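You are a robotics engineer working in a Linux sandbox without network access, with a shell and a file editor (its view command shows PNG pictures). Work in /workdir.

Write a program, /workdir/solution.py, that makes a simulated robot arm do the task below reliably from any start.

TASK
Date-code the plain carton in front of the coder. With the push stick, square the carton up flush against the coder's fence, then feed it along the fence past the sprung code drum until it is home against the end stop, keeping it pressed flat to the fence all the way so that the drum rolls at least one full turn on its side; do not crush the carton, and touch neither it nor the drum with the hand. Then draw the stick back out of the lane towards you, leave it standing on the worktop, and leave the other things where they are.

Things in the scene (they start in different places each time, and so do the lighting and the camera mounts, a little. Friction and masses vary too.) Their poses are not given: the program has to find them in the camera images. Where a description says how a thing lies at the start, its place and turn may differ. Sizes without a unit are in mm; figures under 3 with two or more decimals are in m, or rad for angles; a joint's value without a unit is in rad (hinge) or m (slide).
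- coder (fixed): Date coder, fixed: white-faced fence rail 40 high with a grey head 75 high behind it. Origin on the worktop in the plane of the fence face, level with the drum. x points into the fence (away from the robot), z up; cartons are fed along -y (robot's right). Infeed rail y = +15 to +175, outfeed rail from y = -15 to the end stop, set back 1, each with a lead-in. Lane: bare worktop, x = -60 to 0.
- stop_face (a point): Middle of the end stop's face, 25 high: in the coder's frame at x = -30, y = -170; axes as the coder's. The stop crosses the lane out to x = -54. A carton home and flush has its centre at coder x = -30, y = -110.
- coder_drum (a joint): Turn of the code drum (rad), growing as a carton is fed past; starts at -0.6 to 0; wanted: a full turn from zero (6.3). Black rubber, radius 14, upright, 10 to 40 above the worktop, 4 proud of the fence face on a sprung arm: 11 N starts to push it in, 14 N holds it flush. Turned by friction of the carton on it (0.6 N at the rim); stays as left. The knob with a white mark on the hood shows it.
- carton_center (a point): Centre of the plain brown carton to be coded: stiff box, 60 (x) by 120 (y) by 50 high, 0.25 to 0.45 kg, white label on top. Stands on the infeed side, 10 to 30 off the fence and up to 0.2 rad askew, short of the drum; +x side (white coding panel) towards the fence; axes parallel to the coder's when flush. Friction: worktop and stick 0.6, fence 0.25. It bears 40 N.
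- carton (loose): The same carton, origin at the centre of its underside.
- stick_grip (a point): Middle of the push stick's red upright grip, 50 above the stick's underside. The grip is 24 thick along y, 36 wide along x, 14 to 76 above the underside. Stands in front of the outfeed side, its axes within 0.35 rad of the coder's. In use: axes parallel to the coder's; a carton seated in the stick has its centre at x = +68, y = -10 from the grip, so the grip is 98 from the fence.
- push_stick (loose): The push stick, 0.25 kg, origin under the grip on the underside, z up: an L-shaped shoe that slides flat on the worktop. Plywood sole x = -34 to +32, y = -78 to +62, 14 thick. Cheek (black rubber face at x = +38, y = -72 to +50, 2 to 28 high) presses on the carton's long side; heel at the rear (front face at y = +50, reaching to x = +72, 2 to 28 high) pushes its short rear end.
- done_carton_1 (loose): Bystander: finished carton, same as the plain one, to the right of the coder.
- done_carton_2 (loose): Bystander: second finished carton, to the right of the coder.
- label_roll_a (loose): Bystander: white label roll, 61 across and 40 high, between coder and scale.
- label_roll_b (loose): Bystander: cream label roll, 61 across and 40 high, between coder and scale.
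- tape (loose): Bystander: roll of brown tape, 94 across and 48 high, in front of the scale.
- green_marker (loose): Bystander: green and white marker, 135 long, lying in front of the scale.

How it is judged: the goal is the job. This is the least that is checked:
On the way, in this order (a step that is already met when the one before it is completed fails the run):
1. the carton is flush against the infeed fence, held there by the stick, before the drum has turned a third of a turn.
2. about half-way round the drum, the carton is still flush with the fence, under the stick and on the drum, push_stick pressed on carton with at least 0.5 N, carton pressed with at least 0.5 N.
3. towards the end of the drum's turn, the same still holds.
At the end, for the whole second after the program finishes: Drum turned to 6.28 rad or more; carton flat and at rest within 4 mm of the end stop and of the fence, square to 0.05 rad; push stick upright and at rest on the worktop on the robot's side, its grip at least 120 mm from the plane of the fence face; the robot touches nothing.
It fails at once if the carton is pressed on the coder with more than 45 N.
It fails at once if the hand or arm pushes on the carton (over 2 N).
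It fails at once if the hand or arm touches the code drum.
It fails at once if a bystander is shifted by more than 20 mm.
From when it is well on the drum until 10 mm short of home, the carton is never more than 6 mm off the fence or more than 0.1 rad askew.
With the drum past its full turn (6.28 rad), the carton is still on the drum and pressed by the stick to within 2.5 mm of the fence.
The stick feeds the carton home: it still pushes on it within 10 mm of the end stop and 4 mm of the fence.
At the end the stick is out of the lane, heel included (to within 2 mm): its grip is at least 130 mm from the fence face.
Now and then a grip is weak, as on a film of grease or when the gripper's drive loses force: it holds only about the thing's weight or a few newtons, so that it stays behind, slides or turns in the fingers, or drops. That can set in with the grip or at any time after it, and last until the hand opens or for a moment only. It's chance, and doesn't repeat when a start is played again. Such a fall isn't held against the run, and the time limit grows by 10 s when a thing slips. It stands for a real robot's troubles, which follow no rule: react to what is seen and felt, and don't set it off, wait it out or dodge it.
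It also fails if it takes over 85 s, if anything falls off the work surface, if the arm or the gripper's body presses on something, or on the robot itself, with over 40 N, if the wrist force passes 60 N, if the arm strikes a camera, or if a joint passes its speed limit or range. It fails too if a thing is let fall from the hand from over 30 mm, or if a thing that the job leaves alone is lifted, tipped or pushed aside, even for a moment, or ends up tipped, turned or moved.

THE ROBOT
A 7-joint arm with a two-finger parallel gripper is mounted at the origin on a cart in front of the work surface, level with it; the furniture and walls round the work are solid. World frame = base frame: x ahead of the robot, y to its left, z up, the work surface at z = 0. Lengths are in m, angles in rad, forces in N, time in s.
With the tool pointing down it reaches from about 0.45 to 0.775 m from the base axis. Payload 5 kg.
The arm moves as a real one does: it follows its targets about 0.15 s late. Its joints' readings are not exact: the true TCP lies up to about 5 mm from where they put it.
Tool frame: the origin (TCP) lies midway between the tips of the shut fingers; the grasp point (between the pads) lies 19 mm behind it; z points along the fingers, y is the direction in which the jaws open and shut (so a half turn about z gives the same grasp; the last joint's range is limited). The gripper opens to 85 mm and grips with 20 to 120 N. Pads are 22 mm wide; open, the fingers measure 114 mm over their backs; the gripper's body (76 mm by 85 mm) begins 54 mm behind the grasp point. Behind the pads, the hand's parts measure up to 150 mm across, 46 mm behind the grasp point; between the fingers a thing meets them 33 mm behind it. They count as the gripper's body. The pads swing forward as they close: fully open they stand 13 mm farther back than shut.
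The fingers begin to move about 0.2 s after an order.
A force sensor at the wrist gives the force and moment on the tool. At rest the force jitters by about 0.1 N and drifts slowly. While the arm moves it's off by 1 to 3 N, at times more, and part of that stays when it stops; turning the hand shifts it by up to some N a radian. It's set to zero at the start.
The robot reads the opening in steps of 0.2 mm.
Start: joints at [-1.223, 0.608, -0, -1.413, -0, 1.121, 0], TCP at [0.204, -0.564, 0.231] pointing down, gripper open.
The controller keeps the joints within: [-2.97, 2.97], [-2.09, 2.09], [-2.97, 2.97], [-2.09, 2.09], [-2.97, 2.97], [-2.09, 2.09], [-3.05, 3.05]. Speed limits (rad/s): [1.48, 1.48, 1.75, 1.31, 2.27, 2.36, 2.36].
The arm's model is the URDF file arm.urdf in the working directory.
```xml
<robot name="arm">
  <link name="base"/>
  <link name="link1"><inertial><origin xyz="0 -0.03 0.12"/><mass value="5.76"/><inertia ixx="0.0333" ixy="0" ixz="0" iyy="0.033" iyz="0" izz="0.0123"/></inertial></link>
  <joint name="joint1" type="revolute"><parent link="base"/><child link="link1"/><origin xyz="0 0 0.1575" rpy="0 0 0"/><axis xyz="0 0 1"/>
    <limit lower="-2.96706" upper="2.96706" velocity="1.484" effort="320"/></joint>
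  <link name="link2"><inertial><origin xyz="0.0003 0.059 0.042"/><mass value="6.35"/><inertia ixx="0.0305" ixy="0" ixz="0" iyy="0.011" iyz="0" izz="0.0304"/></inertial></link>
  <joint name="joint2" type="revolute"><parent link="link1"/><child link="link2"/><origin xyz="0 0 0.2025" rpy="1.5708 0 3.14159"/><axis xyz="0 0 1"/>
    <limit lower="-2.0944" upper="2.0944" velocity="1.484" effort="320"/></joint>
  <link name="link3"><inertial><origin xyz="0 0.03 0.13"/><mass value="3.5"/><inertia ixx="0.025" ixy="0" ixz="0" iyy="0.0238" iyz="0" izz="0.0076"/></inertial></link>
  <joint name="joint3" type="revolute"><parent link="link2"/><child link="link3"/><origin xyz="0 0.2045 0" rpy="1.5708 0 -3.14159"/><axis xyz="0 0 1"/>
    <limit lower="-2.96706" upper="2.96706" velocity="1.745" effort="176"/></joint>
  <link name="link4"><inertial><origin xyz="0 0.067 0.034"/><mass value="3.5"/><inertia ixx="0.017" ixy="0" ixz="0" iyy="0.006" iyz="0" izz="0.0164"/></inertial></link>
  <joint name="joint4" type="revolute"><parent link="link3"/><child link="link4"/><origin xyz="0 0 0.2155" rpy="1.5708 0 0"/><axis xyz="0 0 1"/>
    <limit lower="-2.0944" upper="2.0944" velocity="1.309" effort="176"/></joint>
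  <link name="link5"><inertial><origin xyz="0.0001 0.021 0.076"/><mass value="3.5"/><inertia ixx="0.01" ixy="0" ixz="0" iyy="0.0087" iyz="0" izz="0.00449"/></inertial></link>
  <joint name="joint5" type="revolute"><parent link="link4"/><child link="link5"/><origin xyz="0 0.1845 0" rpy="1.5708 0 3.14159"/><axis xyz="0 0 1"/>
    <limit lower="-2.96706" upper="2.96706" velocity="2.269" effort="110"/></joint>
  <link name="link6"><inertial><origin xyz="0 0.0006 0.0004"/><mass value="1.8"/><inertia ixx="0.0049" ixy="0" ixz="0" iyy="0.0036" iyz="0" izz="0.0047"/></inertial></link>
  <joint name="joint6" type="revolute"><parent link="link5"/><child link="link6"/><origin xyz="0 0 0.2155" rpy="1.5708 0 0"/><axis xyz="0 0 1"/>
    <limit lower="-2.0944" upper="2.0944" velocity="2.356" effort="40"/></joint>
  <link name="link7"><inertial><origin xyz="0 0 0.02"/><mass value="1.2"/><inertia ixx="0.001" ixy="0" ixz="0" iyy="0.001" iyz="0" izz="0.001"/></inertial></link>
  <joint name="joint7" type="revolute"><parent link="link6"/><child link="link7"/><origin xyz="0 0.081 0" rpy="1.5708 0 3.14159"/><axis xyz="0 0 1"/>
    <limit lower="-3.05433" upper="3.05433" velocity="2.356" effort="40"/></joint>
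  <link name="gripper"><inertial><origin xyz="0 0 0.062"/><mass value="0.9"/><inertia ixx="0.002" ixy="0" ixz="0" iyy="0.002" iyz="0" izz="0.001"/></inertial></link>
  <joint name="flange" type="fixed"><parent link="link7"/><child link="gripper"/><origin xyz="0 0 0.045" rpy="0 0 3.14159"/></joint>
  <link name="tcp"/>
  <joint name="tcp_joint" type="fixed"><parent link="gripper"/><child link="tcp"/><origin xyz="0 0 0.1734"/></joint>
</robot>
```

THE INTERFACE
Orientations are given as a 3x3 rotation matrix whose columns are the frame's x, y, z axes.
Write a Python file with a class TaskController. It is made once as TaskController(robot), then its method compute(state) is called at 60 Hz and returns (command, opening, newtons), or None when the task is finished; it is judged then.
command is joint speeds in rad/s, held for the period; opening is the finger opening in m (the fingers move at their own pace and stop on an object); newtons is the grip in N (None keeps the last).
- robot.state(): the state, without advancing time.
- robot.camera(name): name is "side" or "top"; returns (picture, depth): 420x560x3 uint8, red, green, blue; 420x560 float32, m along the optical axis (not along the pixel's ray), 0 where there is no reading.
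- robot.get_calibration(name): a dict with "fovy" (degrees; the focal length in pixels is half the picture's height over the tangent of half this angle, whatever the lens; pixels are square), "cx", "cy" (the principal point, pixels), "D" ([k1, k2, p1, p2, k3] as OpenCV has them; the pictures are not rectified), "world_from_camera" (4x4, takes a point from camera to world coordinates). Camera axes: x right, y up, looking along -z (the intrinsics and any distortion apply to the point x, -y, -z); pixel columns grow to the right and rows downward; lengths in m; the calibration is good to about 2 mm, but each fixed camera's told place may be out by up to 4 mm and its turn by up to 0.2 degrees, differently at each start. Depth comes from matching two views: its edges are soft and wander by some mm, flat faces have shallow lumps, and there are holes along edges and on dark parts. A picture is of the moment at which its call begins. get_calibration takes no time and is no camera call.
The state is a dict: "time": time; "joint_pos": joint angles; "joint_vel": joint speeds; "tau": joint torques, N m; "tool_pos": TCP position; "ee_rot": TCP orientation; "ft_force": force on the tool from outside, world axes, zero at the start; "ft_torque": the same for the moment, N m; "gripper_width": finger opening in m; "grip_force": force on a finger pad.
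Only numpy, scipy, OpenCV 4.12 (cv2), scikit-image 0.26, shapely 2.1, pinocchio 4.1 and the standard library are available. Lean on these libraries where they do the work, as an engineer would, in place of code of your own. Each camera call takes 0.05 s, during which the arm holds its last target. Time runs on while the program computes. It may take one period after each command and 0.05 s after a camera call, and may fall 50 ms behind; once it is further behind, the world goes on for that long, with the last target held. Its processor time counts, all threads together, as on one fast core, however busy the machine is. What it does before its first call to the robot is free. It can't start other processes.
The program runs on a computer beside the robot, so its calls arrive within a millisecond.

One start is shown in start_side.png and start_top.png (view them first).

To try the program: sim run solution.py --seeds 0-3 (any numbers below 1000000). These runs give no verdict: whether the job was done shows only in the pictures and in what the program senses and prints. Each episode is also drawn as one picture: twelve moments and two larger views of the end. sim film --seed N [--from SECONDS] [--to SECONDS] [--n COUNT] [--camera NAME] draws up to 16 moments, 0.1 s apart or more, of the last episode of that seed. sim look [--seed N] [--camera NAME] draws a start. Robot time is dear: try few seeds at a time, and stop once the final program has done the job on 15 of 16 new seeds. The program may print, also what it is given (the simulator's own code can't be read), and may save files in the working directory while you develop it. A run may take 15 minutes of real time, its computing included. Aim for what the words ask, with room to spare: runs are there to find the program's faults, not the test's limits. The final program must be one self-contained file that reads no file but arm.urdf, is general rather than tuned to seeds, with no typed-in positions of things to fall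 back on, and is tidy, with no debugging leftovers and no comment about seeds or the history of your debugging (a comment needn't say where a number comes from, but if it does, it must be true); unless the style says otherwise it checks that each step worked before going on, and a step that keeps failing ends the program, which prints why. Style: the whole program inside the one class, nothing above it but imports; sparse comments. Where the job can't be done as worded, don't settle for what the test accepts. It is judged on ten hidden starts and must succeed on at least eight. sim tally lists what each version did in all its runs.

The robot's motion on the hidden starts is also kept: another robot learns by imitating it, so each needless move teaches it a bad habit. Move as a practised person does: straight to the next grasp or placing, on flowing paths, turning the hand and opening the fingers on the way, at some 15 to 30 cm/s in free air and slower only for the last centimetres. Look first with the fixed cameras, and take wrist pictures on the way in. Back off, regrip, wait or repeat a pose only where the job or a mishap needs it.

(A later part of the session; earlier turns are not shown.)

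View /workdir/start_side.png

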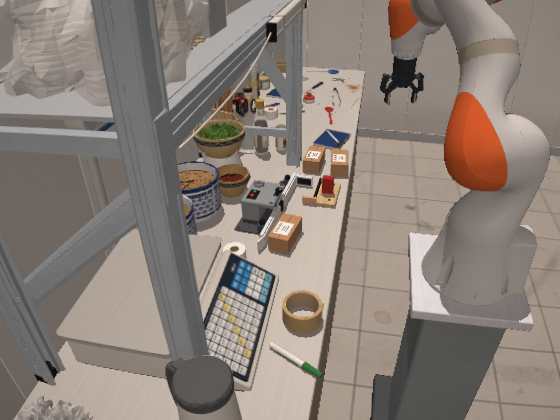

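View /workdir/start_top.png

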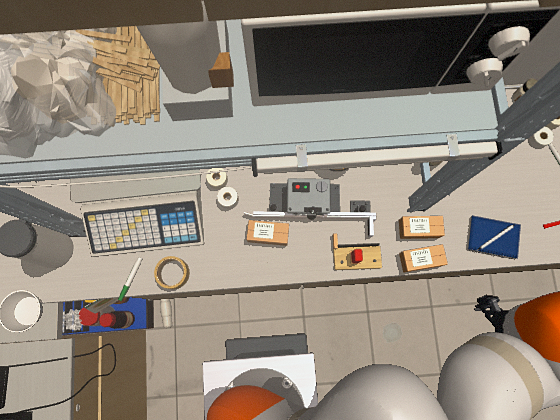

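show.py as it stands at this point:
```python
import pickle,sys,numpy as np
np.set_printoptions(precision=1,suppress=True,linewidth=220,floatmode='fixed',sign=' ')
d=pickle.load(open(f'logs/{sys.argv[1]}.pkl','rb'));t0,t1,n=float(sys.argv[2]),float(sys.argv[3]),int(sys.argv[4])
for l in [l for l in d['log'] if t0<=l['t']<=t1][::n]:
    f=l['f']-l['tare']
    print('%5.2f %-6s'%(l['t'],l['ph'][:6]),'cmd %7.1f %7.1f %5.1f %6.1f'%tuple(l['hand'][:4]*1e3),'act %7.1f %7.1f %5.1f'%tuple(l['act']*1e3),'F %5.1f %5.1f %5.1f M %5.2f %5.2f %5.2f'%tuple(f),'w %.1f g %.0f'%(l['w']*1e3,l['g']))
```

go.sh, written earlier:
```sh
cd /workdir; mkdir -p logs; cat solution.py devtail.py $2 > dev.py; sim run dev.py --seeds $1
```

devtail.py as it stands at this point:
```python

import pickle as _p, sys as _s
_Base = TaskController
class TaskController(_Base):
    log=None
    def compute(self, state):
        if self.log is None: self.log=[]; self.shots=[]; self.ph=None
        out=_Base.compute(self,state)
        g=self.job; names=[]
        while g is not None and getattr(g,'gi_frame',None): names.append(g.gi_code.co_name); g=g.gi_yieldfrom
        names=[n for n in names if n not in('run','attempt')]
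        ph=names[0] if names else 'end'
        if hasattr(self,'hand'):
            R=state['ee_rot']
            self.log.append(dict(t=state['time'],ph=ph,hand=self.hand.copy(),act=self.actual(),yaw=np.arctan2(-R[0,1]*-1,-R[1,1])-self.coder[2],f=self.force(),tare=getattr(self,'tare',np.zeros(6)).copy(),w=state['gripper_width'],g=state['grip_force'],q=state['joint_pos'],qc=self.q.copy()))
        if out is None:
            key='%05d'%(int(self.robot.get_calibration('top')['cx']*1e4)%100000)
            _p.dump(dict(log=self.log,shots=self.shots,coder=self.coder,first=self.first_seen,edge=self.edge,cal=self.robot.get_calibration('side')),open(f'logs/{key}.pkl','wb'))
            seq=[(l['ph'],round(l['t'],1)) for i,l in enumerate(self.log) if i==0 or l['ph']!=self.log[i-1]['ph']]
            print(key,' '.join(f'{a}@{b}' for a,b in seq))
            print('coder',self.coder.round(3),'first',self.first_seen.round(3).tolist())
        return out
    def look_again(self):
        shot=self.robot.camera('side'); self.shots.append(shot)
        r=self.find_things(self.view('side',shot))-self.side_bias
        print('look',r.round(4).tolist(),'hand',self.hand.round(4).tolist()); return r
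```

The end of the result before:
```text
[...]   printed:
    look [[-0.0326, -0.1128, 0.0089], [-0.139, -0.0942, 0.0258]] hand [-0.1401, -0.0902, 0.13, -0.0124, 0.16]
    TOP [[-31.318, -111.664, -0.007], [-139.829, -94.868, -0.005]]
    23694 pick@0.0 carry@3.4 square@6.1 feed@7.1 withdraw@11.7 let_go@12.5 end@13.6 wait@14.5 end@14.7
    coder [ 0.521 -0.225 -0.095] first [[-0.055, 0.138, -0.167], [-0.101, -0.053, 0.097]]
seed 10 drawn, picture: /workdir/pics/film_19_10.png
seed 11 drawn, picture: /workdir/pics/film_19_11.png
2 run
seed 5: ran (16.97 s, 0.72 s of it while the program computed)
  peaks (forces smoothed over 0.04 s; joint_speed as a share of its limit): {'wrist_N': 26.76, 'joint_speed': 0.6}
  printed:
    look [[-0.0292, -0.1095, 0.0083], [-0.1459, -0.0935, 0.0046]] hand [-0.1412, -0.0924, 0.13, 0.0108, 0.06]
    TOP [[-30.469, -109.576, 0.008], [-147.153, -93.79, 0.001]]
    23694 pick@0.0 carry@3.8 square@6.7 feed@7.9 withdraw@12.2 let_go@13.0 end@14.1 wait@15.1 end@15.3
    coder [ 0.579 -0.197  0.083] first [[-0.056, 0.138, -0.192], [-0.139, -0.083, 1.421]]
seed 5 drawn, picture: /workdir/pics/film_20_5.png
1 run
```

```bash
cd /workdir; sed -i "s/self.robot.get_calibration('top')\['cx'\]\*1e4/self.robot.get_calibration('top')['world_from_camera'][0,3]*1e7/" devtail.py; rm logs/*; bash go.sh 1-4 epi.py
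cat > fin.py <<'E'
import pickle,sys,glob,cv2,numpy as np
t=[]
for f in sys.argv[1:]:
    d=pickle.load(open(f,'rb')); a,b,u=d['shots'][-3:]; u,v=np.int32(np.round(u))
    z=lambda im,k:cv2.resize(im[...,::-1],None,fx=k,fy=k,interpolation=cv2.INTER_CUBIC)
    t.append(np.hstack([z(a[0][v-7:v+8,u-7:u+8],28),z(b[0][v-7:v+8,u-7:u+8],28),z(b[0][v-10:v+60,u-20:u+110],6)]))
cv2.imwrite('m.png',np.vstack(t))
E
python fin.py logs/*; ls logs
```

View /workdir/m.png

```text
seed 1: ran (18.81 s, 0.97 s of it while the program computed)
  peaks (forces smoothed over 0.04 s; joint_speed as a share of its limit): {'wrist_N': 28.02, 'joint_speed': 0.59}
  printed:
    Taking a new grip: the stick slipped on the way
    look [[-0.0545, 0.1258, -0.0255], [-0.1366, -0.1257, -0.0517]] hand [-0.1368, -0.1255, 0.13, -0.0527, 0.22]
    look [[-0.0299, -0.1098, 0.004], [-0.1464, -0.0939, 0.0081]] hand [-0.1474, -0.0961, 0.13, 0.0075, 0.22]
    TOP [[-29.471, -108.877, -0.003], [-146.637, -92.678, -0.007]]
    22856 pick@0.0 carry@3.4 let_go@3.5 pick@4.6 carry@6.2 square@8.8 feed@9.6 withdraw@14.0 let_go@14.9 end@15.9 wait@17.0 end@17.2
    coder [ 0.532 -0.172  0.108] first [[-0.055, 0.125, -0.038], [-0.135, -0.134, -0.072]]
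seed 2: ran (16.25 s, 0.75 s of it while the program computed)
  peaks (forces smoothed over 0.04 s; joint_speed as a share of its limit): {'wrist_N': 30.95, 'joint_speed': 0.62}
  printed:
    look [[-0.0335, -0.1062, -0.0116], [-0.1488, -0.0895, 0.0008]] hand [-0.1504, -0.0937, 0.13, -0.0093, 0.14]
    TOP [[-30.716, -107.802, -0.005], [-148.219, -91.952, -0.017]]
    68042 pick@0.0 carry@3.4 square@6.1 feed@7.1 withdraw@11.4 let_go@12.3 end@13.3 wait@14.4 end@14.7
    coder [ 0.553 -0.13  -0.078] first [[-0.049, 0.135, -0.2], [-0.138, -0.141, -0.064]]
seed 3: ran (15.55 s, 0.82 s of it while the program computed)
  peaks (forces smoothed over 0.04 s; joint_speed as a share of its limit): {'wrist_N': 32.54, 'joint_speed': 0.59}
  printed:
    look [[-0.0294, -0.1088, -0.0116], [-0.1468, -0.0926, 0.0097]] hand [-0.1458, -0.0858, 0.13, -0.0085, 0.16]
    TOP [[-29.165, -110.547, 0.005], [-146.341, -95.537, 0.001]]
    22873 pick@0.0 carry@3.4 square@6.0 feed@7.3 withdraw@10.8 let_go@11.6 end@12.7 wait@13.7 end@13.9
    coder [ 0.539 -0.19   0.037] first [[-0.054, 0.128, -0.153], [-0.132, -0.113, -0.033]]
seed 4: ran (18.05 s, 0.78 s of it while the program computed)
  peaks (forces smoothed over 0.04 s; joint_speed as a share of its limit): {'wrist_N': 28.18, 'joint_speed': 0.57}
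  printed:
    look [[-0.0287, -0.1106, 0.0151], [-0.145, -0.0954, 0.03]] hand [-0.1349, -0.0959, 0.13, 0.0062, 0.22]
    TOP [[-32.635, -109.238, -0.014], [-149.42, -91.627, -0.018]]
    40655 pick@0.0 carry@3.4 square@6.8 feed@8.7 withdraw@13.3 let_go@14.1 end@15.2 wait@16.2 end@16.4
    coder [ 0.554 -0.216 -0.002] first [[-0.051, 0.137, -0.109], [-0.126, -0.056, -2.564]]
seed 1 drawn, picture: /workdir/pics/film_24_1.png
seed 2 drawn, picture: /workdir/pics/film_24_2.png
seed 3 drawn, picture: /workdir/pics/film_24_3.png
seed 4 drawn, picture: /workdir/pics/film_24_4.png
4 run
22856.pkl
22873.pkl
40655.pkl
68042.pkl
```

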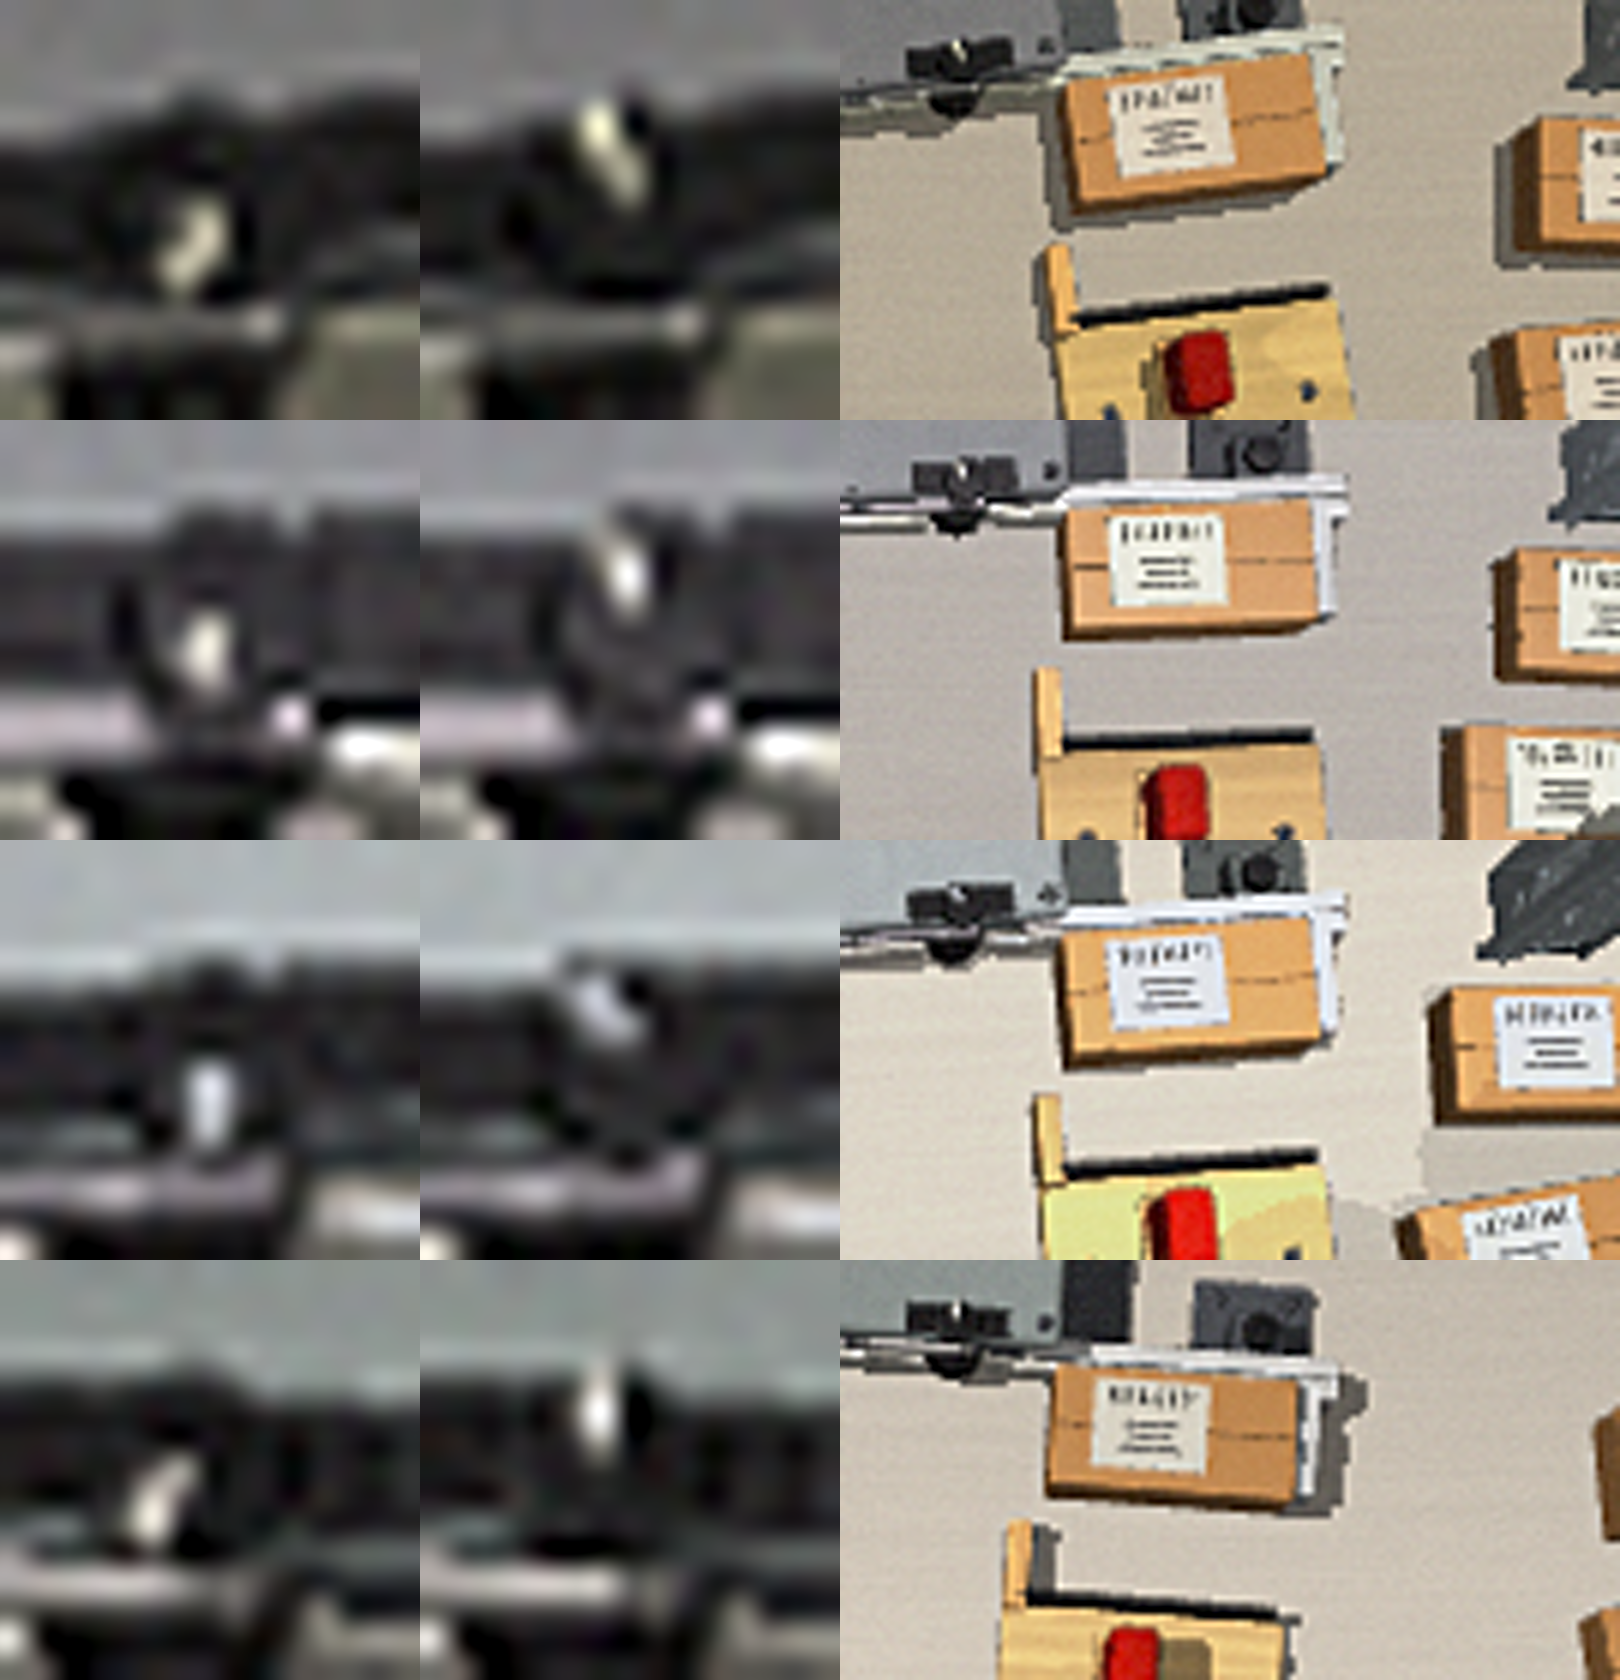

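```bash
cd /workdir; python show.py 22856 3.2 3.7 2; echo; python show.py 40655 3.2 9.6 6;echo; python show.py 40655 12.2 14 4; echo;  python show.py 68042 10.9 12 3
```

```text
 3.20 pick   cmd  -134.9  -133.8  54.0  -72.3 act  -134.9  -133.8  54.0 F  -1.9  -1.1   0.2 M -0.02  0.04  0.03 w 31.8 g 0
 3.23 pick   cmd  -134.9  -133.8  54.0  -72.3 act  -134.9  -133.8  54.0 F  -2.6  -5.7   1.2 M -0.47  0.20  0.13 w 26.7 g 1
 3.27 pick   cmd  -134.9  -133.8  54.0  -72.3 act  -134.9  -133.8  54.1 F  -4.8   3.0  15.8 M  0.46  1.04 -0.12 w 23.0 g 99
 3.30 pick   cmd  -134.9  -133.8  54.0  -72.3 act  -134.8  -133.9  54.2 F  -2.2  -0.6  10.1 M  0.11  0.49 -0.04 w 23.0 g 98
 3.33 pick   cmd  -134.9  -133.8  54.0  -72.3 act  -134.8  -133.9  54.2 F  -2.3  -0.5   9.0 M  0.08  0.49 -0.02 w 23.0 g 98
 3.37 carry  cmd  -135.0  -133.4  55.4  -71.5 act  -134.8  -133.9  54.2 F   0.0   0.2   0.1 M  0.00  0.00  0.01 w 23.0 g 98
 3.40 carry  cmd  -135.2  -132.4  56.1  -69.1 act  -134.8  -133.9  54.3 F   0.6  -1.0  -6.7 M -0.24 -0.37  0.05 w 23.0 g 98
 3.43 carry  cmd  -135.5  -131.0  56.8  -65.7 act  -134.9  -133.8  54.4 F   0.4  -1.1 -11.5 M -0.09 -0.51  0.10 w 22.9 g 98
 3.47 carry  cmd  -136.0  -129.2  57.5  -61.5 act  -135.0  -133.4  54.7 F   0.4  -1.2 -11.5 M -0.14 -0.53  0.05 w 22.9 g 98
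 3.50 carry  cmd  -136.4  -127.1  58.2  -56.5 act  -135.2  -132.9  55.2 F   0.2  -1.0 -11.5 M -0.14 -0.49  0.04 w 23.2 g 72
 3.53 let_go cmd  -136.8  -125.5  58.6  -52.7 act  -135.3  -132.0  55.8 F  -0.0  -0.8  -8.0 M -0.09 -0.38  0.04 w 23.7 g 23
 3.57 let_go cmd  -136.8  -125.5  58.6  -52.7 act  -135.6  -130.9  56.4 F  -1.4  -2.1  -7.4 M -0.68 -0.10  0.15 w 23.8 g 13
 3.60 let_go cmd  -136.8  -125.5  58.6  -52.7 act  -135.9  -129.5  57.0 F   0.5  -0.3  -7.2 M -0.22 -0.31  0.04 w 23.8 g 11
 3.63 let_go cmd  -136.8  -125.5  58.6  -52.7 act  -136.2  -128.3  57.5 F   0.6   0.1  -6.9 M -0.20 -0.29  0.02 w 23.8 g 10
 3.67 let_go cmd  -136.8  -125.5  58.6  -52.7 act  -136.3  -127.4  57.9 F   0.1   0.2  -6.7 M -0.22 -0.29  0.04 w 23.8 g 10
 3.70 let_go cmd  -136.8  -125.5  58.6  -52.7 act  -136.5  -126.7  58.2 F   0.3  -0.3  -6.8 M -0.23 -0.29  0.03 w 23.8 g 10

 3.21 pick   cmd  -126.3   -56.2  54.0 -2564.2 act  -126.3   -56.2  54.1 F  -0.0  -0.5  -0.3 M -0.05  0.06 -0.01 w 41.8 g 0
 3.31 pick   cmd  -126.3   -56.2  54.0 -2564.2 act  -126.3   -56.3  54.1 F   0.1  -1.5   0.9 M -0.27 -0.10 -0.05 w 26.7 g 1
 3.41 pick   cmd  -126.3   -56.2  54.0 -2564.2 act  -126.1   -56.4  54.3 F  -3.0   1.0  12.6 M -0.13 -0.20  0.05 w 23.0 g 97
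 3.51 carry  cmd  -127.1   -54.2  57.9 -2548.6 act  -126.3   -56.3  54.6 F   2.6  -1.1 -15.6 M -0.01  0.34 -0.06 w 22.9 g 98
 3.61 carry  cmd  -129.0   -49.7  59.0 -2513.3 act  -126.9   -54.9  56.5 F   0.7   0.1  -3.6 M -0.01  0.07 -0.02 w 22.9 g 98
 3.71 carry  cmd  -132.7   -40.6  59.0 -2441.4 act  -128.3   -51.5  58.1 F   0.3  -0.2   0.1 M -0.02 -0.00 -0.01 w 22.9 g 98
 3.81 carry  cmd  -137.7   -28.4  59.0 -2344.3 act  -131.1   -44.7  58.7 F  -0.2  -0.6  -0.2 M -0.01  0.01 -0.00 w 22.9 g 98
 3.91 carry  cmd  -143.0   -15.3  59.0 -2239.6 act  -135.3   -34.4  58.9 F  -0.8  -0.3  -1.2 M  0.01 -0.01 -0.00 w 22.9 g 98
 4.01 carry  cmd  -148.3    -2.3  59.0 -2134.4 act  -140.2   -22.1  58.9 F  -0.2  -0.1  -1.0 M -0.01 -0.02 -0.00 w 22.9 g 98
 4.11 carry  cmd  -153.4    10.6  59.0 -2028.6 act  -145.3    -9.3  58.9 F  -0.2   0.1  -0.8 M -0.02 -0.04 -0.01 w 22.9 g 98
 4.21 carry  cmd  -158.5    23.4  59.0 -1921.8 act  -150.5     3.6  58.9 F   0.2  -0.1  -0.2 M -0.04 -0.06  0.01 w 22.9 g 98
 4.31 carry  cmd  -163.5    35.9  59.0 -1814.1 act  -155.6    16.4  58.9 F  -0.5  -0.4  -0.8 M -0.05 -0.07  0.00 w 22.9 g 98
 4.41 carry  cmd  -168.3    48.3  59.0 -1705.0 act  -160.6    29.1  58.9 F  -0.3  -0.9   1.0 M -0.05 -0.08 -0.00 w 22.9 g 98
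 4.51 carry  cmd  -172.9    60.3  59.0 -1594.3 act  -165.5    41.6  58.9 F   0.6  -0.1   0.1 M -0.05 -0.09 -0.01 w 22.9 g 98
 4.61 carry  cmd  -177.2    72.0  59.0 -1481.7 act  -170.2    53.8  58.9 F   0.4  -0.5   0.4 M -0.04 -0.12  0.00 w 22.9 g 98
 4.71 carry  cmd  -181.1    83.3  59.0 -1367.0 act  -174.6    65.7  58.9 F   0.4  -0.9   0.2 M -0.04 -0.12 -0.00 w 22.9 g 98
 4.81 carry  cmd  -184.5    94.2  59.0 -1250.0 act  -178.8    77.1  58.9 F   0.1  -1.3   1.1 M -0.04 -0.13 -0.02 w 22.9 g 98
 4.91 carry  cmd  -187.1   104.5  59.0 -1130.3 act  -182.4    88.2  58.9 F  -0.1  -0.8  -0.4 M -0.04 -0.14  0.00 w 22.9 g 98
 5.01 carry  cmd  -188.8   114.2  59.0 -1008.0 act  -185.4    98.8  58.9 F  -0.5  -0.5  -0.3 M -0.01 -0.15 -0.00 w 22.9 g 98
 5.11 carry  cmd  -189.3   123.3  59.0 -883.5 act  -187.6   108.8  58.9 F   0.1  -0.6  -0.7 M -0.00 -0.14  0.00 w 22.9 g 98
 5.21 carry  cmd  -188.7   131.9  59.0 -757.6 act  -188.7   118.3  58.9 F   0.7  -1.0  -0.7 M  0.01 -0.15  0.01 w 22.9 g 98
 5.31 carry  cmd  -186.6   139.8  59.0 -630.6 act  -188.7   127.1  58.9 F   0.2  -0.5   0.3 M  0.03 -0.15  0.01 w 22.9 g 98
 5.41 carry  cmd  -183.1   147.1  59.0 -503.5 act  -187.4   135.3  58.9 F   0.4  -0.8  -0.5 M  0.06 -0.15 -0.00 w 22.9 g 98
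 5.51 carry  cmd  -178.1   153.7  59.0 -376.8 act  -184.7   142.9  58.9 F   0.8  -0.1  -0.1 M  0.06 -0.15  0.00 w 22.9 g 98
 5.61 carry  cmd  -171.4   159.5  59.0 -251.6 act  -180.5   149.9  58.9 F   1.4  -0.4   0.4 M  0.09 -0.14  0.00 w 22.9 g 98
 5.71 carry  cmd  -163.3   163.5  59.0 -144.3 act  -174.7   156.1  58.9 F   1.0  -0.4   1.2 M  0.12 -0.13  0.02 w 22.9 g 98
 5.81 carry  cmd  -155.1   165.3  59.0  -71.3 act  -167.5   160.9  58.9 F   1.3   0.1   0.7 M  0.13 -0.11  0.01 w 22.9 g 98
 5.91 carry  cmd  -146.8   164.9  59.0  -24.7 act  -159.6   163.8  58.9 F   0.5  -0.0  -0.3 M  0.15 -0.10  0.00 w 22.9 g 98
 6.01 carry  cmd  -139.8   162.3  59.0   -3.9 act  -151.4   164.7  58.9 F   1.1  -0.3  -0.1 M  0.13 -0.11  0.02 w 22.9 g 98
 6.11 carry  cmd  -132.9   156.3  59.0   -0.0 act  -143.9   163.2  58.9 F   0.5   0.6  -0.2 M  0.12 -0.08  0.01 w 22.9 g 98
 6.21 carry  cmd  -128.7   151.9  59.0    0.0 act  -136.9   159.1  58.9 F   1.3   0.3   0.1 M  0.07 -0.09  0.01 w 22.9 g 98
 6.31 carry  cmd  -124.8   148.8  58.4    0.0 act  -131.5   154.4  58.9 F   0.4  -0.8  -0.1 M  0.03 -0.05  0.01 w 22.9 g 98
 6.41 carry  cmd  -120.6   146.5  57.4    0.0 act  -127.2   150.8  58.6 F   0.2   1.0   0.0 M  0.29  0.08  0.05 w 22.9 g 98
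 6.51 carry  cmd  -116.0   144.7  56.5    0.0 act  -123.0   148.0  57.8 F   0.1   0.6  -0.2 M  0.22  0.04  0.04 w 22.9 g 98
 6.61 carry  cmd  -111.3   143.4  55.5    0.0 act  -118.5   145.9  56.9 F   0.0   0.4   0.2 M  0.23  0.04  0.02 w 22.9 g 98
 6.71 carry  cmd  -106.5   142.3  54.7    0.0 act  -113.9   144.3  56.0 F  -0.0   0.4   0.1 M  0.25  0.02  0.01 w 22.9 g 98
 6.81 square cmd  -103.8   141.9  54.7    0.0 act  -109.3   143.0  55.1 F  -0.6  -0.0  -0.2 M  0.01  0.09 -0.02 w 22.9 g 98
 6.91 square cmd  -102.6   141.9  54.7    0.0 act  -105.8   142.3  54.8 F   0.5  -0.2   0.3 M -0.01  0.06 -0.01 w 22.9 g 98
 7.01 square cmd  -101.5   141.9  54.7    0.0 act  -103.7   142.0  54.7 F   0.2  -0.6   0.4 M -0.04  0.10 -0.02 w 22.9 g 98
 7.11 square cmd  -100.4   141.9  54.7    0.0 act  -102.4   142.0  54.6 F  -0.4  -0.8   0.1 M -0.05  0.12 -0.03 w 22.9 g 98
 7.21 square cmd   -99.2   141.9  54.7    0.0 act  -101.1   141.9  54.6 F  -0.7  -0.5   0.8 M  0.03  0.22  0.00 w 22.9 g 98
 7.31 square cmd   -98.1   141.9  54.7    0.0 act  -100.0   141.9  54.7 F  -0.3  -0.3   1.1 M  0.04  0.22  0.00 w 22.9 g 98
 7.41 square cmd   -97.0   141.9  54.7    0.0 act   -98.9   141.9  54.7 F  -0.7  -0.2   0.6 M  0.04  0.22 -0.00 w 22.9 g 98
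 7.51 square cmd   -95.9   141.9  54.7    0.0 act   -97.8   141.9  54.6 F  -0.8  -0.2   0.7 M  0.04  0.24 -0.01 w 22.9 g 98
 7.61 square cmd   -94.8   141.9  54.7    0.0 act   -96.6   141.9  54.7 F  -0.9  -0.1   0.9 M  0.04  0.22 -0.01 w 22.9 g 98
 7.71 square cmd   -93.7   141.9  54.7    0.0 act   -95.5   141.9  54.6 F  -0.6  -0.3   1.0 M  0.04  0.23 -0.01 w 22.9 g 98
 7.81 square cmd   -92.5   141.9  54.7    0.0 act   -94.4   141.9  54.7 F  -0.5  -0.3   0.5 M  0.04  0.23 -0.01 w 22.9 g 98
 7.91 square cmd   -91.4   141.9  54.7    0.0 act   -93.3   141.9  54.7 F  -0.7   0.1   0.8 M  0.03  0.22 -0.00 w 22.9 g 98
 8.01 square cmd   -90.3   141.9  54.7    0.0 act   -92.2   141.9  54.7 F  -0.8   0.0   1.0 M  0.04  0.23 -0.00 w 22.9 g 98
 8.11 square cmd   -89.2   141.9  54.7    0.0 act   -91.1   141.9  54.7 F  -0.9  -0.2   0.7 M  0.05  0.22 -0.01 w 22.9 g 98
 8.21 square cmd   -88.1   141.9  54.7    0.0 act   -90.0   141.9  54.6 F  -0.6  -0.3   0.7 M  0.04  0.22 -0.01 w 22.9 g 98
 8.31 square cmd   -87.0   141.9  54.7    0.0 act   -88.9   141.9  54.6 F  -0.6  -0.1   0.9 M  0.04  0.23 -0.00 w 22.9 g 98
 8.41 square cmd   -85.9   141.9  54.7    0.0 act   -87.7   141.9  54.7 F  -1.1  -0.2   0.9 M  0.03  0.26  0.00 w 22.9 g 98
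 8.51 square cmd   -85.1   141.9  54.7    0.2 act   -87.3   141.9  54.7 F -11.0  -1.0   6.1 M -0.16  2.53  0.13 w 22.9 g 98
 8.61 square cmd   -84.7   141.9  54.8    0.7 act   -87.1   141.8  54.6 F -17.0  -1.9   9.4 M -0.29  3.93  0.22 w 22.9 g 99
 8.71 square cmd   -84.5   141.9  54.9    1.3 act   -86.9   141.8  54.7 F -20.8  -2.4  11.5 M -0.43  4.81  0.25 w 22.9 g 99
 8.81 feed   cmd   -84.5   140.9  55.0    2.1 act   -86.8   141.8  54.7 F -22.2  -2.9   9.8 M -0.51  5.08  0.28 w 22.9 g 99
 8.91 feed   cmd   -84.4   137.3  55.1    2.9 act   -86.7   141.2  54.8 F -20.8   1.1   5.9 M  0.19  4.76  0.44 w 22.9 g 98
 9.01 feed   cmd   -84.3   131.3  55.1    3.7 act   -86.6   139.5  54.8 F -20.8  10.5   4.4 M  2.06  4.73  0.24 w 22.9 g 98
 9.11 feed   cmd   -84.2   123.8  55.1    4.3 act   -86.6   134.9  54.8 F -21.5  10.5   5.6 M  2.11  4.91  0.16 w 22.9 g 98
 9.21 feed   cmd   -84.1   116.3  55.1    4.7 act   -86.5   128.4  54.8 F -22.1  11.2   6.3 M  2.13  5.04  0.12 w 22.9 g 98
 9.31 feed   cmd   -84.1   108.8  55.1    5.1 act   -86.5   121.2  54.8 F -22.4  11.3   6.4 M  2.15  5.13  0.07 w 22.9 g 98
 9.41 feed   cmd   -84.1   101.3  55.1    5.4 act   -86.4   113.8  54.8 F -22.5  11.8   6.6 M  2.17  5.18  0.04 w 22.9 g 98
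 9.51 feed   cmd   -84.0    93.8  55.1    5.7 act   -86.4   106.3  54.8 F -22.6  10.9   6.6 M  2.14  5.17 -0.00 w 22.9 g 98

12.21 feed   cmd   -83.8   -93.1  55.6    6.2 act   -84.9   -88.6  55.3 F -14.1   6.0   0.7 M  1.29  3.20  0.21 w 22.9 g 99
12.28 feed   cmd   -83.8   -94.1  55.6    6.2 act   -85.0   -90.4  55.2 F -11.5   5.1  -0.2 M  1.09  2.66  0.21 w 22.9 g 99
12.34 feed   cmd   -83.8   -95.0  55.6    6.2 act   -85.0   -91.9  55.3 F -10.9   4.5  -0.4 M  1.01  2.49  0.23 w 22.9 g 99
12.41 feed   cmd   -83.8   -95.7  55.6    6.2 act   -85.0   -93.1  55.3 F -10.9   4.3  -0.8 M  1.01  2.45  0.22 w 22.9 g 99
12.47 feed   cmd   -83.7   -96.5  55.6    6.2 act   -85.0   -94.1  55.3 F -11.0   4.4  -0.8 M  1.03  2.47  0.23 w 22.9 g 99
12.54 feed   cmd   -83.7   -97.2  55.6    6.2 act   -85.0   -94.9  55.3 F -11.1   4.4  -0.8 M  1.05  2.53  0.22 w 22.9 g 99
12.61 feed   cmd   -83.7   -97.9  55.6    6.2 act   -85.0   -95.7  55.3 F -11.4   5.1  -0.6 M  1.10  2.59  0.22 w 22.9 g 99
12.68 feed   cmd   -83.7   -98.7  55.6    6.2 act   -85.0   -96.4  55.3 F -11.5   5.3  -0.2 M  1.12  2.66  0.22 w 22.9 g 99
12.74 feed   cmd   -83.7   -99.4  55.6    6.2 act   -85.0   -97.1  55.3 F -12.1   5.2  -0.1 M  1.12  2.68  0.22 w 22.9 g 99
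12.81 feed   cmd   -83.7  -100.1  55.6    6.2 act   -85.0   -97.9  55.3 F -11.8   5.1   0.2 M  1.13  2.71  0.22 w 22.9 g 99
12.88 feed   cmd   -83.7  -100.9  55.6    6.2 act   -84.9   -98.6  55.3 F -12.0   5.3   0.3 M  1.15  2.74  0.22 w 22.9 g 99
12.94 feed   cmd   -83.7  -101.6  55.6    6.2 act   -85.0   -99.3  55.3 F -12.4   5.1   0.1 M  1.14  2.74  0.23 w 22.9 g 99
13.01 feed   cmd   -83.7  -102.3  55.6    6.2 act   -85.0  -100.1  55.3 F -12.0   5.3   0.5 M  1.15  2.74  0.21 w 22.9 g 99
13.07 feed   cmd   -83.7  -103.1  55.6    6.2 act   -84.9  -100.8  55.3 F -12.0   5.4   0.1 M  1.14  2.73  0.23 w 22.9 g 99
13.14 feed   cmd   -83.7  -103.8  55.6    6.2 act   -84.9  -101.5  55.3 F -12.0   5.5   0.3 M  1.15  2.72  0.20 w 22.9 g 99
13.21 feed   cmd   -83.7  -104.5  55.6    6.2 act   -85.0  -102.3  55.3 F -11.8   5.6   0.3 M  1.14  2.72  0.22 w 22.9 g 99
13.28 withdr cmd   -83.7  -104.5  55.6    6.2 act   -84.9  -102.6  55.3 F -12.1  15.5   3.9 M  2.96  2.85 -0.16 w 22.9 g 100
13.34 withdr cmd   -83.9  -102.8  55.6    6.2 act   -84.9  -102.7  55.3 F -12.5  19.4   6.3 M  3.66  2.97 -0.35 w 22.9 g 100
13.41 withdr cmd   -84.6  -101.3  55.6    6.2 act   -84.9  -102.5  55.3 F -10.6  11.8   2.4 M  2.33  2.51 -0.05 w 22.9 g 99
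13.47 withdr cmd   -85.6  -100.1  55.6    6.2 act   -85.0  -102.2  55.3 F  -7.6   0.9  -1.9 M  0.28  1.77  0.32 w 22.9 g 99
13.54 withdr cmd   -87.1   -99.3  55.6    6.2 act   -85.4  -101.6  55.4 F  -4.1  -2.5  -1.6 M -0.43  0.97  0.16 w 22.9 g 99
13.61 withdr cmd   -90.8   -98.3  55.6    6.2 act   -85.8  -100.6  55.5 F   1.1   0.1  -0.1 M  0.05 -0.08  0.01 w 22.9 g 100
13.68 withdr cmd   -98.1   -97.4  55.6    6.2 act   -87.5   -99.6  55.5 F   1.1   0.2   0.3 M  0.04 -0.11  0.01 w 22.9 g 100
13.74 withdr cmd  -108.4   -96.6  55.6    6.2 act   -91.2   -98.6  55.5 F   1.7  -0.7   0.0 M  0.04 -0.14  0.01 w 22.9 g 100
13.81 withdr cmd  -119.0   -96.1  55.6    6.2 act   -97.7   -97.7  55.5 F   1.8  -0.6  -0.1 M  0.04 -0.13  0.01 w 22.9 g 100
13.88 withdr cmd  -127.9   -95.9  55.6    6.2 act  -106.4   -97.0  55.5 F   0.8  -0.1  -0.7 M  0.05 -0.07  0.01 w 22.9 g 100
13.94 withdr cmd  -133.2   -95.9  55.6    6.2 act  -115.7   -96.5  55.5 F  -0.3  -0.5  -0.2 M  0.03  0.03  0.01 w 22.9 g 100

10.90 feed   cmd   -98.8   -97.4  55.5   -9.3 act  -100.2   -95.1  55.1 F -12.4   4.6  -2.8 M  1.12  2.92  0.03 w 22.9 g 99
10.95 feed   cmd   -98.8   -98.0  55.5   -9.3 act  -100.2   -95.7  55.1 F -12.3   4.4  -3.0 M  1.13  2.91  0.02 w 22.9 g 99
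11.00 feed   cmd   -98.8   -98.5  55.5   -9.3 act  -100.3   -96.2  55.1 F -12.2   4.5  -3.1 M  1.13  2.90  0.02 w 22.9 g 99
11.05 feed   cmd   -98.8   -99.1  55.5   -9.3 act  -100.3   -96.8  55.1 F -12.3   4.6  -2.8 M  1.13  2.89  0.02 w 22.9 g 99
11.10 feed   cmd   -98.8   -99.6  55.5   -9.3 act  -100.3   -97.4  55.1 F -12.5   4.7  -3.0 M  1.13  2.89  0.02 w 22.9 g 99
11.15 feed   cmd   -98.8  -100.2  55.5   -9.3 act  -100.3   -97.9  55.1 F -12.4   4.7  -3.2 M  1.12  2.90  0.02 w 22.9 g 99
11.20 feed   cmd   -98.8  -100.7  55.5   -9.3 act  -100.3   -98.5  55.1 F -12.3   4.8  -2.7 M  1.13  2.90  0.03 w 22.9 g 99
11.25 feed   cmd   -98.8  -101.3  55.5   -9.3 act  -100.3   -99.0  55.1 F -12.6   4.7  -3.1 M  1.12  2.88  0.02 w 22.9 g 99
11.30 feed   cmd   -98.8  -101.8  55.5   -9.3 act  -100.3   -99.6  55.1 F -12.5   4.7  -2.8 M  1.12  2.89  0.03 w 22.9 g 99
11.35 feed   cmd   -98.8  -102.4  55.5   -9.3 act  -100.3  -100.1  55.1 F -12.4   4.5  -3.0 M  1.12  2.89  0.03 w 22.9 g 99
11.40 withdr cmd   -98.8  -102.6  55.5   -9.3 act  -100.4  -100.4  55.1 F -12.1  13.7  -0.6 M  2.85  2.86 -0.16 w 22.9 g 99
11.45 withdr cmd   -98.9  -101.5  55.5   -9.3 act  -100.4  -100.5  55.1 F -12.6  18.6   1.4 M  3.88  2.95 -0.28 w 22.9 g 99
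11.50 withdr cmd   -99.2  -100.3  55.5   -9.3 act  -100.4  -100.5  55.1 F -12.5  18.0   1.6 M  3.76  2.89 -0.33 w 22.9 g 100
11.55 withdr cmd   -99.7   -99.1  55.5   -9.3 act  -100.3  -100.4  55.1 F -10.7  12.0  -1.1 M  2.65  2.51 -0.18 w 22.9 g 99
11.60 withdr cmd  -100.5   -98.2  55.5   -9.3 act  -100.4  -100.1  55.1 F  -9.4   2.8  -3.4 M  0.90  2.20  0.03 w 22.9 g 99
11.65 withdr cmd  -101.5   -97.5  55.5   -9.3 act  -100.5   -99.8  55.2 F  -7.2  -2.9  -2.2 M -0.47  1.69  0.11 w 22.9 g 99
11.70 withdr cmd  -102.9   -96.9  55.5   -9.3 act  -100.8   -99.2  55.2 F  -3.3  -2.0  -1.6 M -0.37  0.83  0.05 w 22.9 g 99
11.75 withdr cmd  -106.1   -96.2  55.5   -9.3 act  -101.1   -98.4  55.4 F   1.3  -0.3   0.5 M -0.05 -0.05  0.01 w 22.9 g 100
11.80 withdr cmd  -111.3   -95.5  55.5   -9.3 act  -102.1   -97.7  55.4 F   1.1  -0.5   0.6 M -0.03 -0.08  0.00 w 22.9 g 100
11.85 withdr cmd  -118.4   -94.8  55.5   -9.3 act  -104.2   -97.0  55.4 F   2.1  -1.2   0.5 M -0.05 -0.10  0.01 w 22.9 g 100
11.90 withdr cmd  -126.4   -94.3  55.5   -9.3 act  -107.8   -96.2  55.4 F   1.8  -0.7   0.7 M -0.03 -0.11  0.00 w 22.9 g 100
11.95 withdr cmd  -134.4   -94.0  55.5   -9.3 act  -113.0   -95.6  55.5 F   1.8  -0.4   1.3 M -0.04 -0.09  0.01 w 22.9 g 100
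12.00 withdr cmd  -141.4   -93.8  55.5   -9.3 act  -119.4   -95.0  55.4 F   1.0  -0.8   0.7 M -0.04 -0.04  0.00 w 22.9 g 100
```

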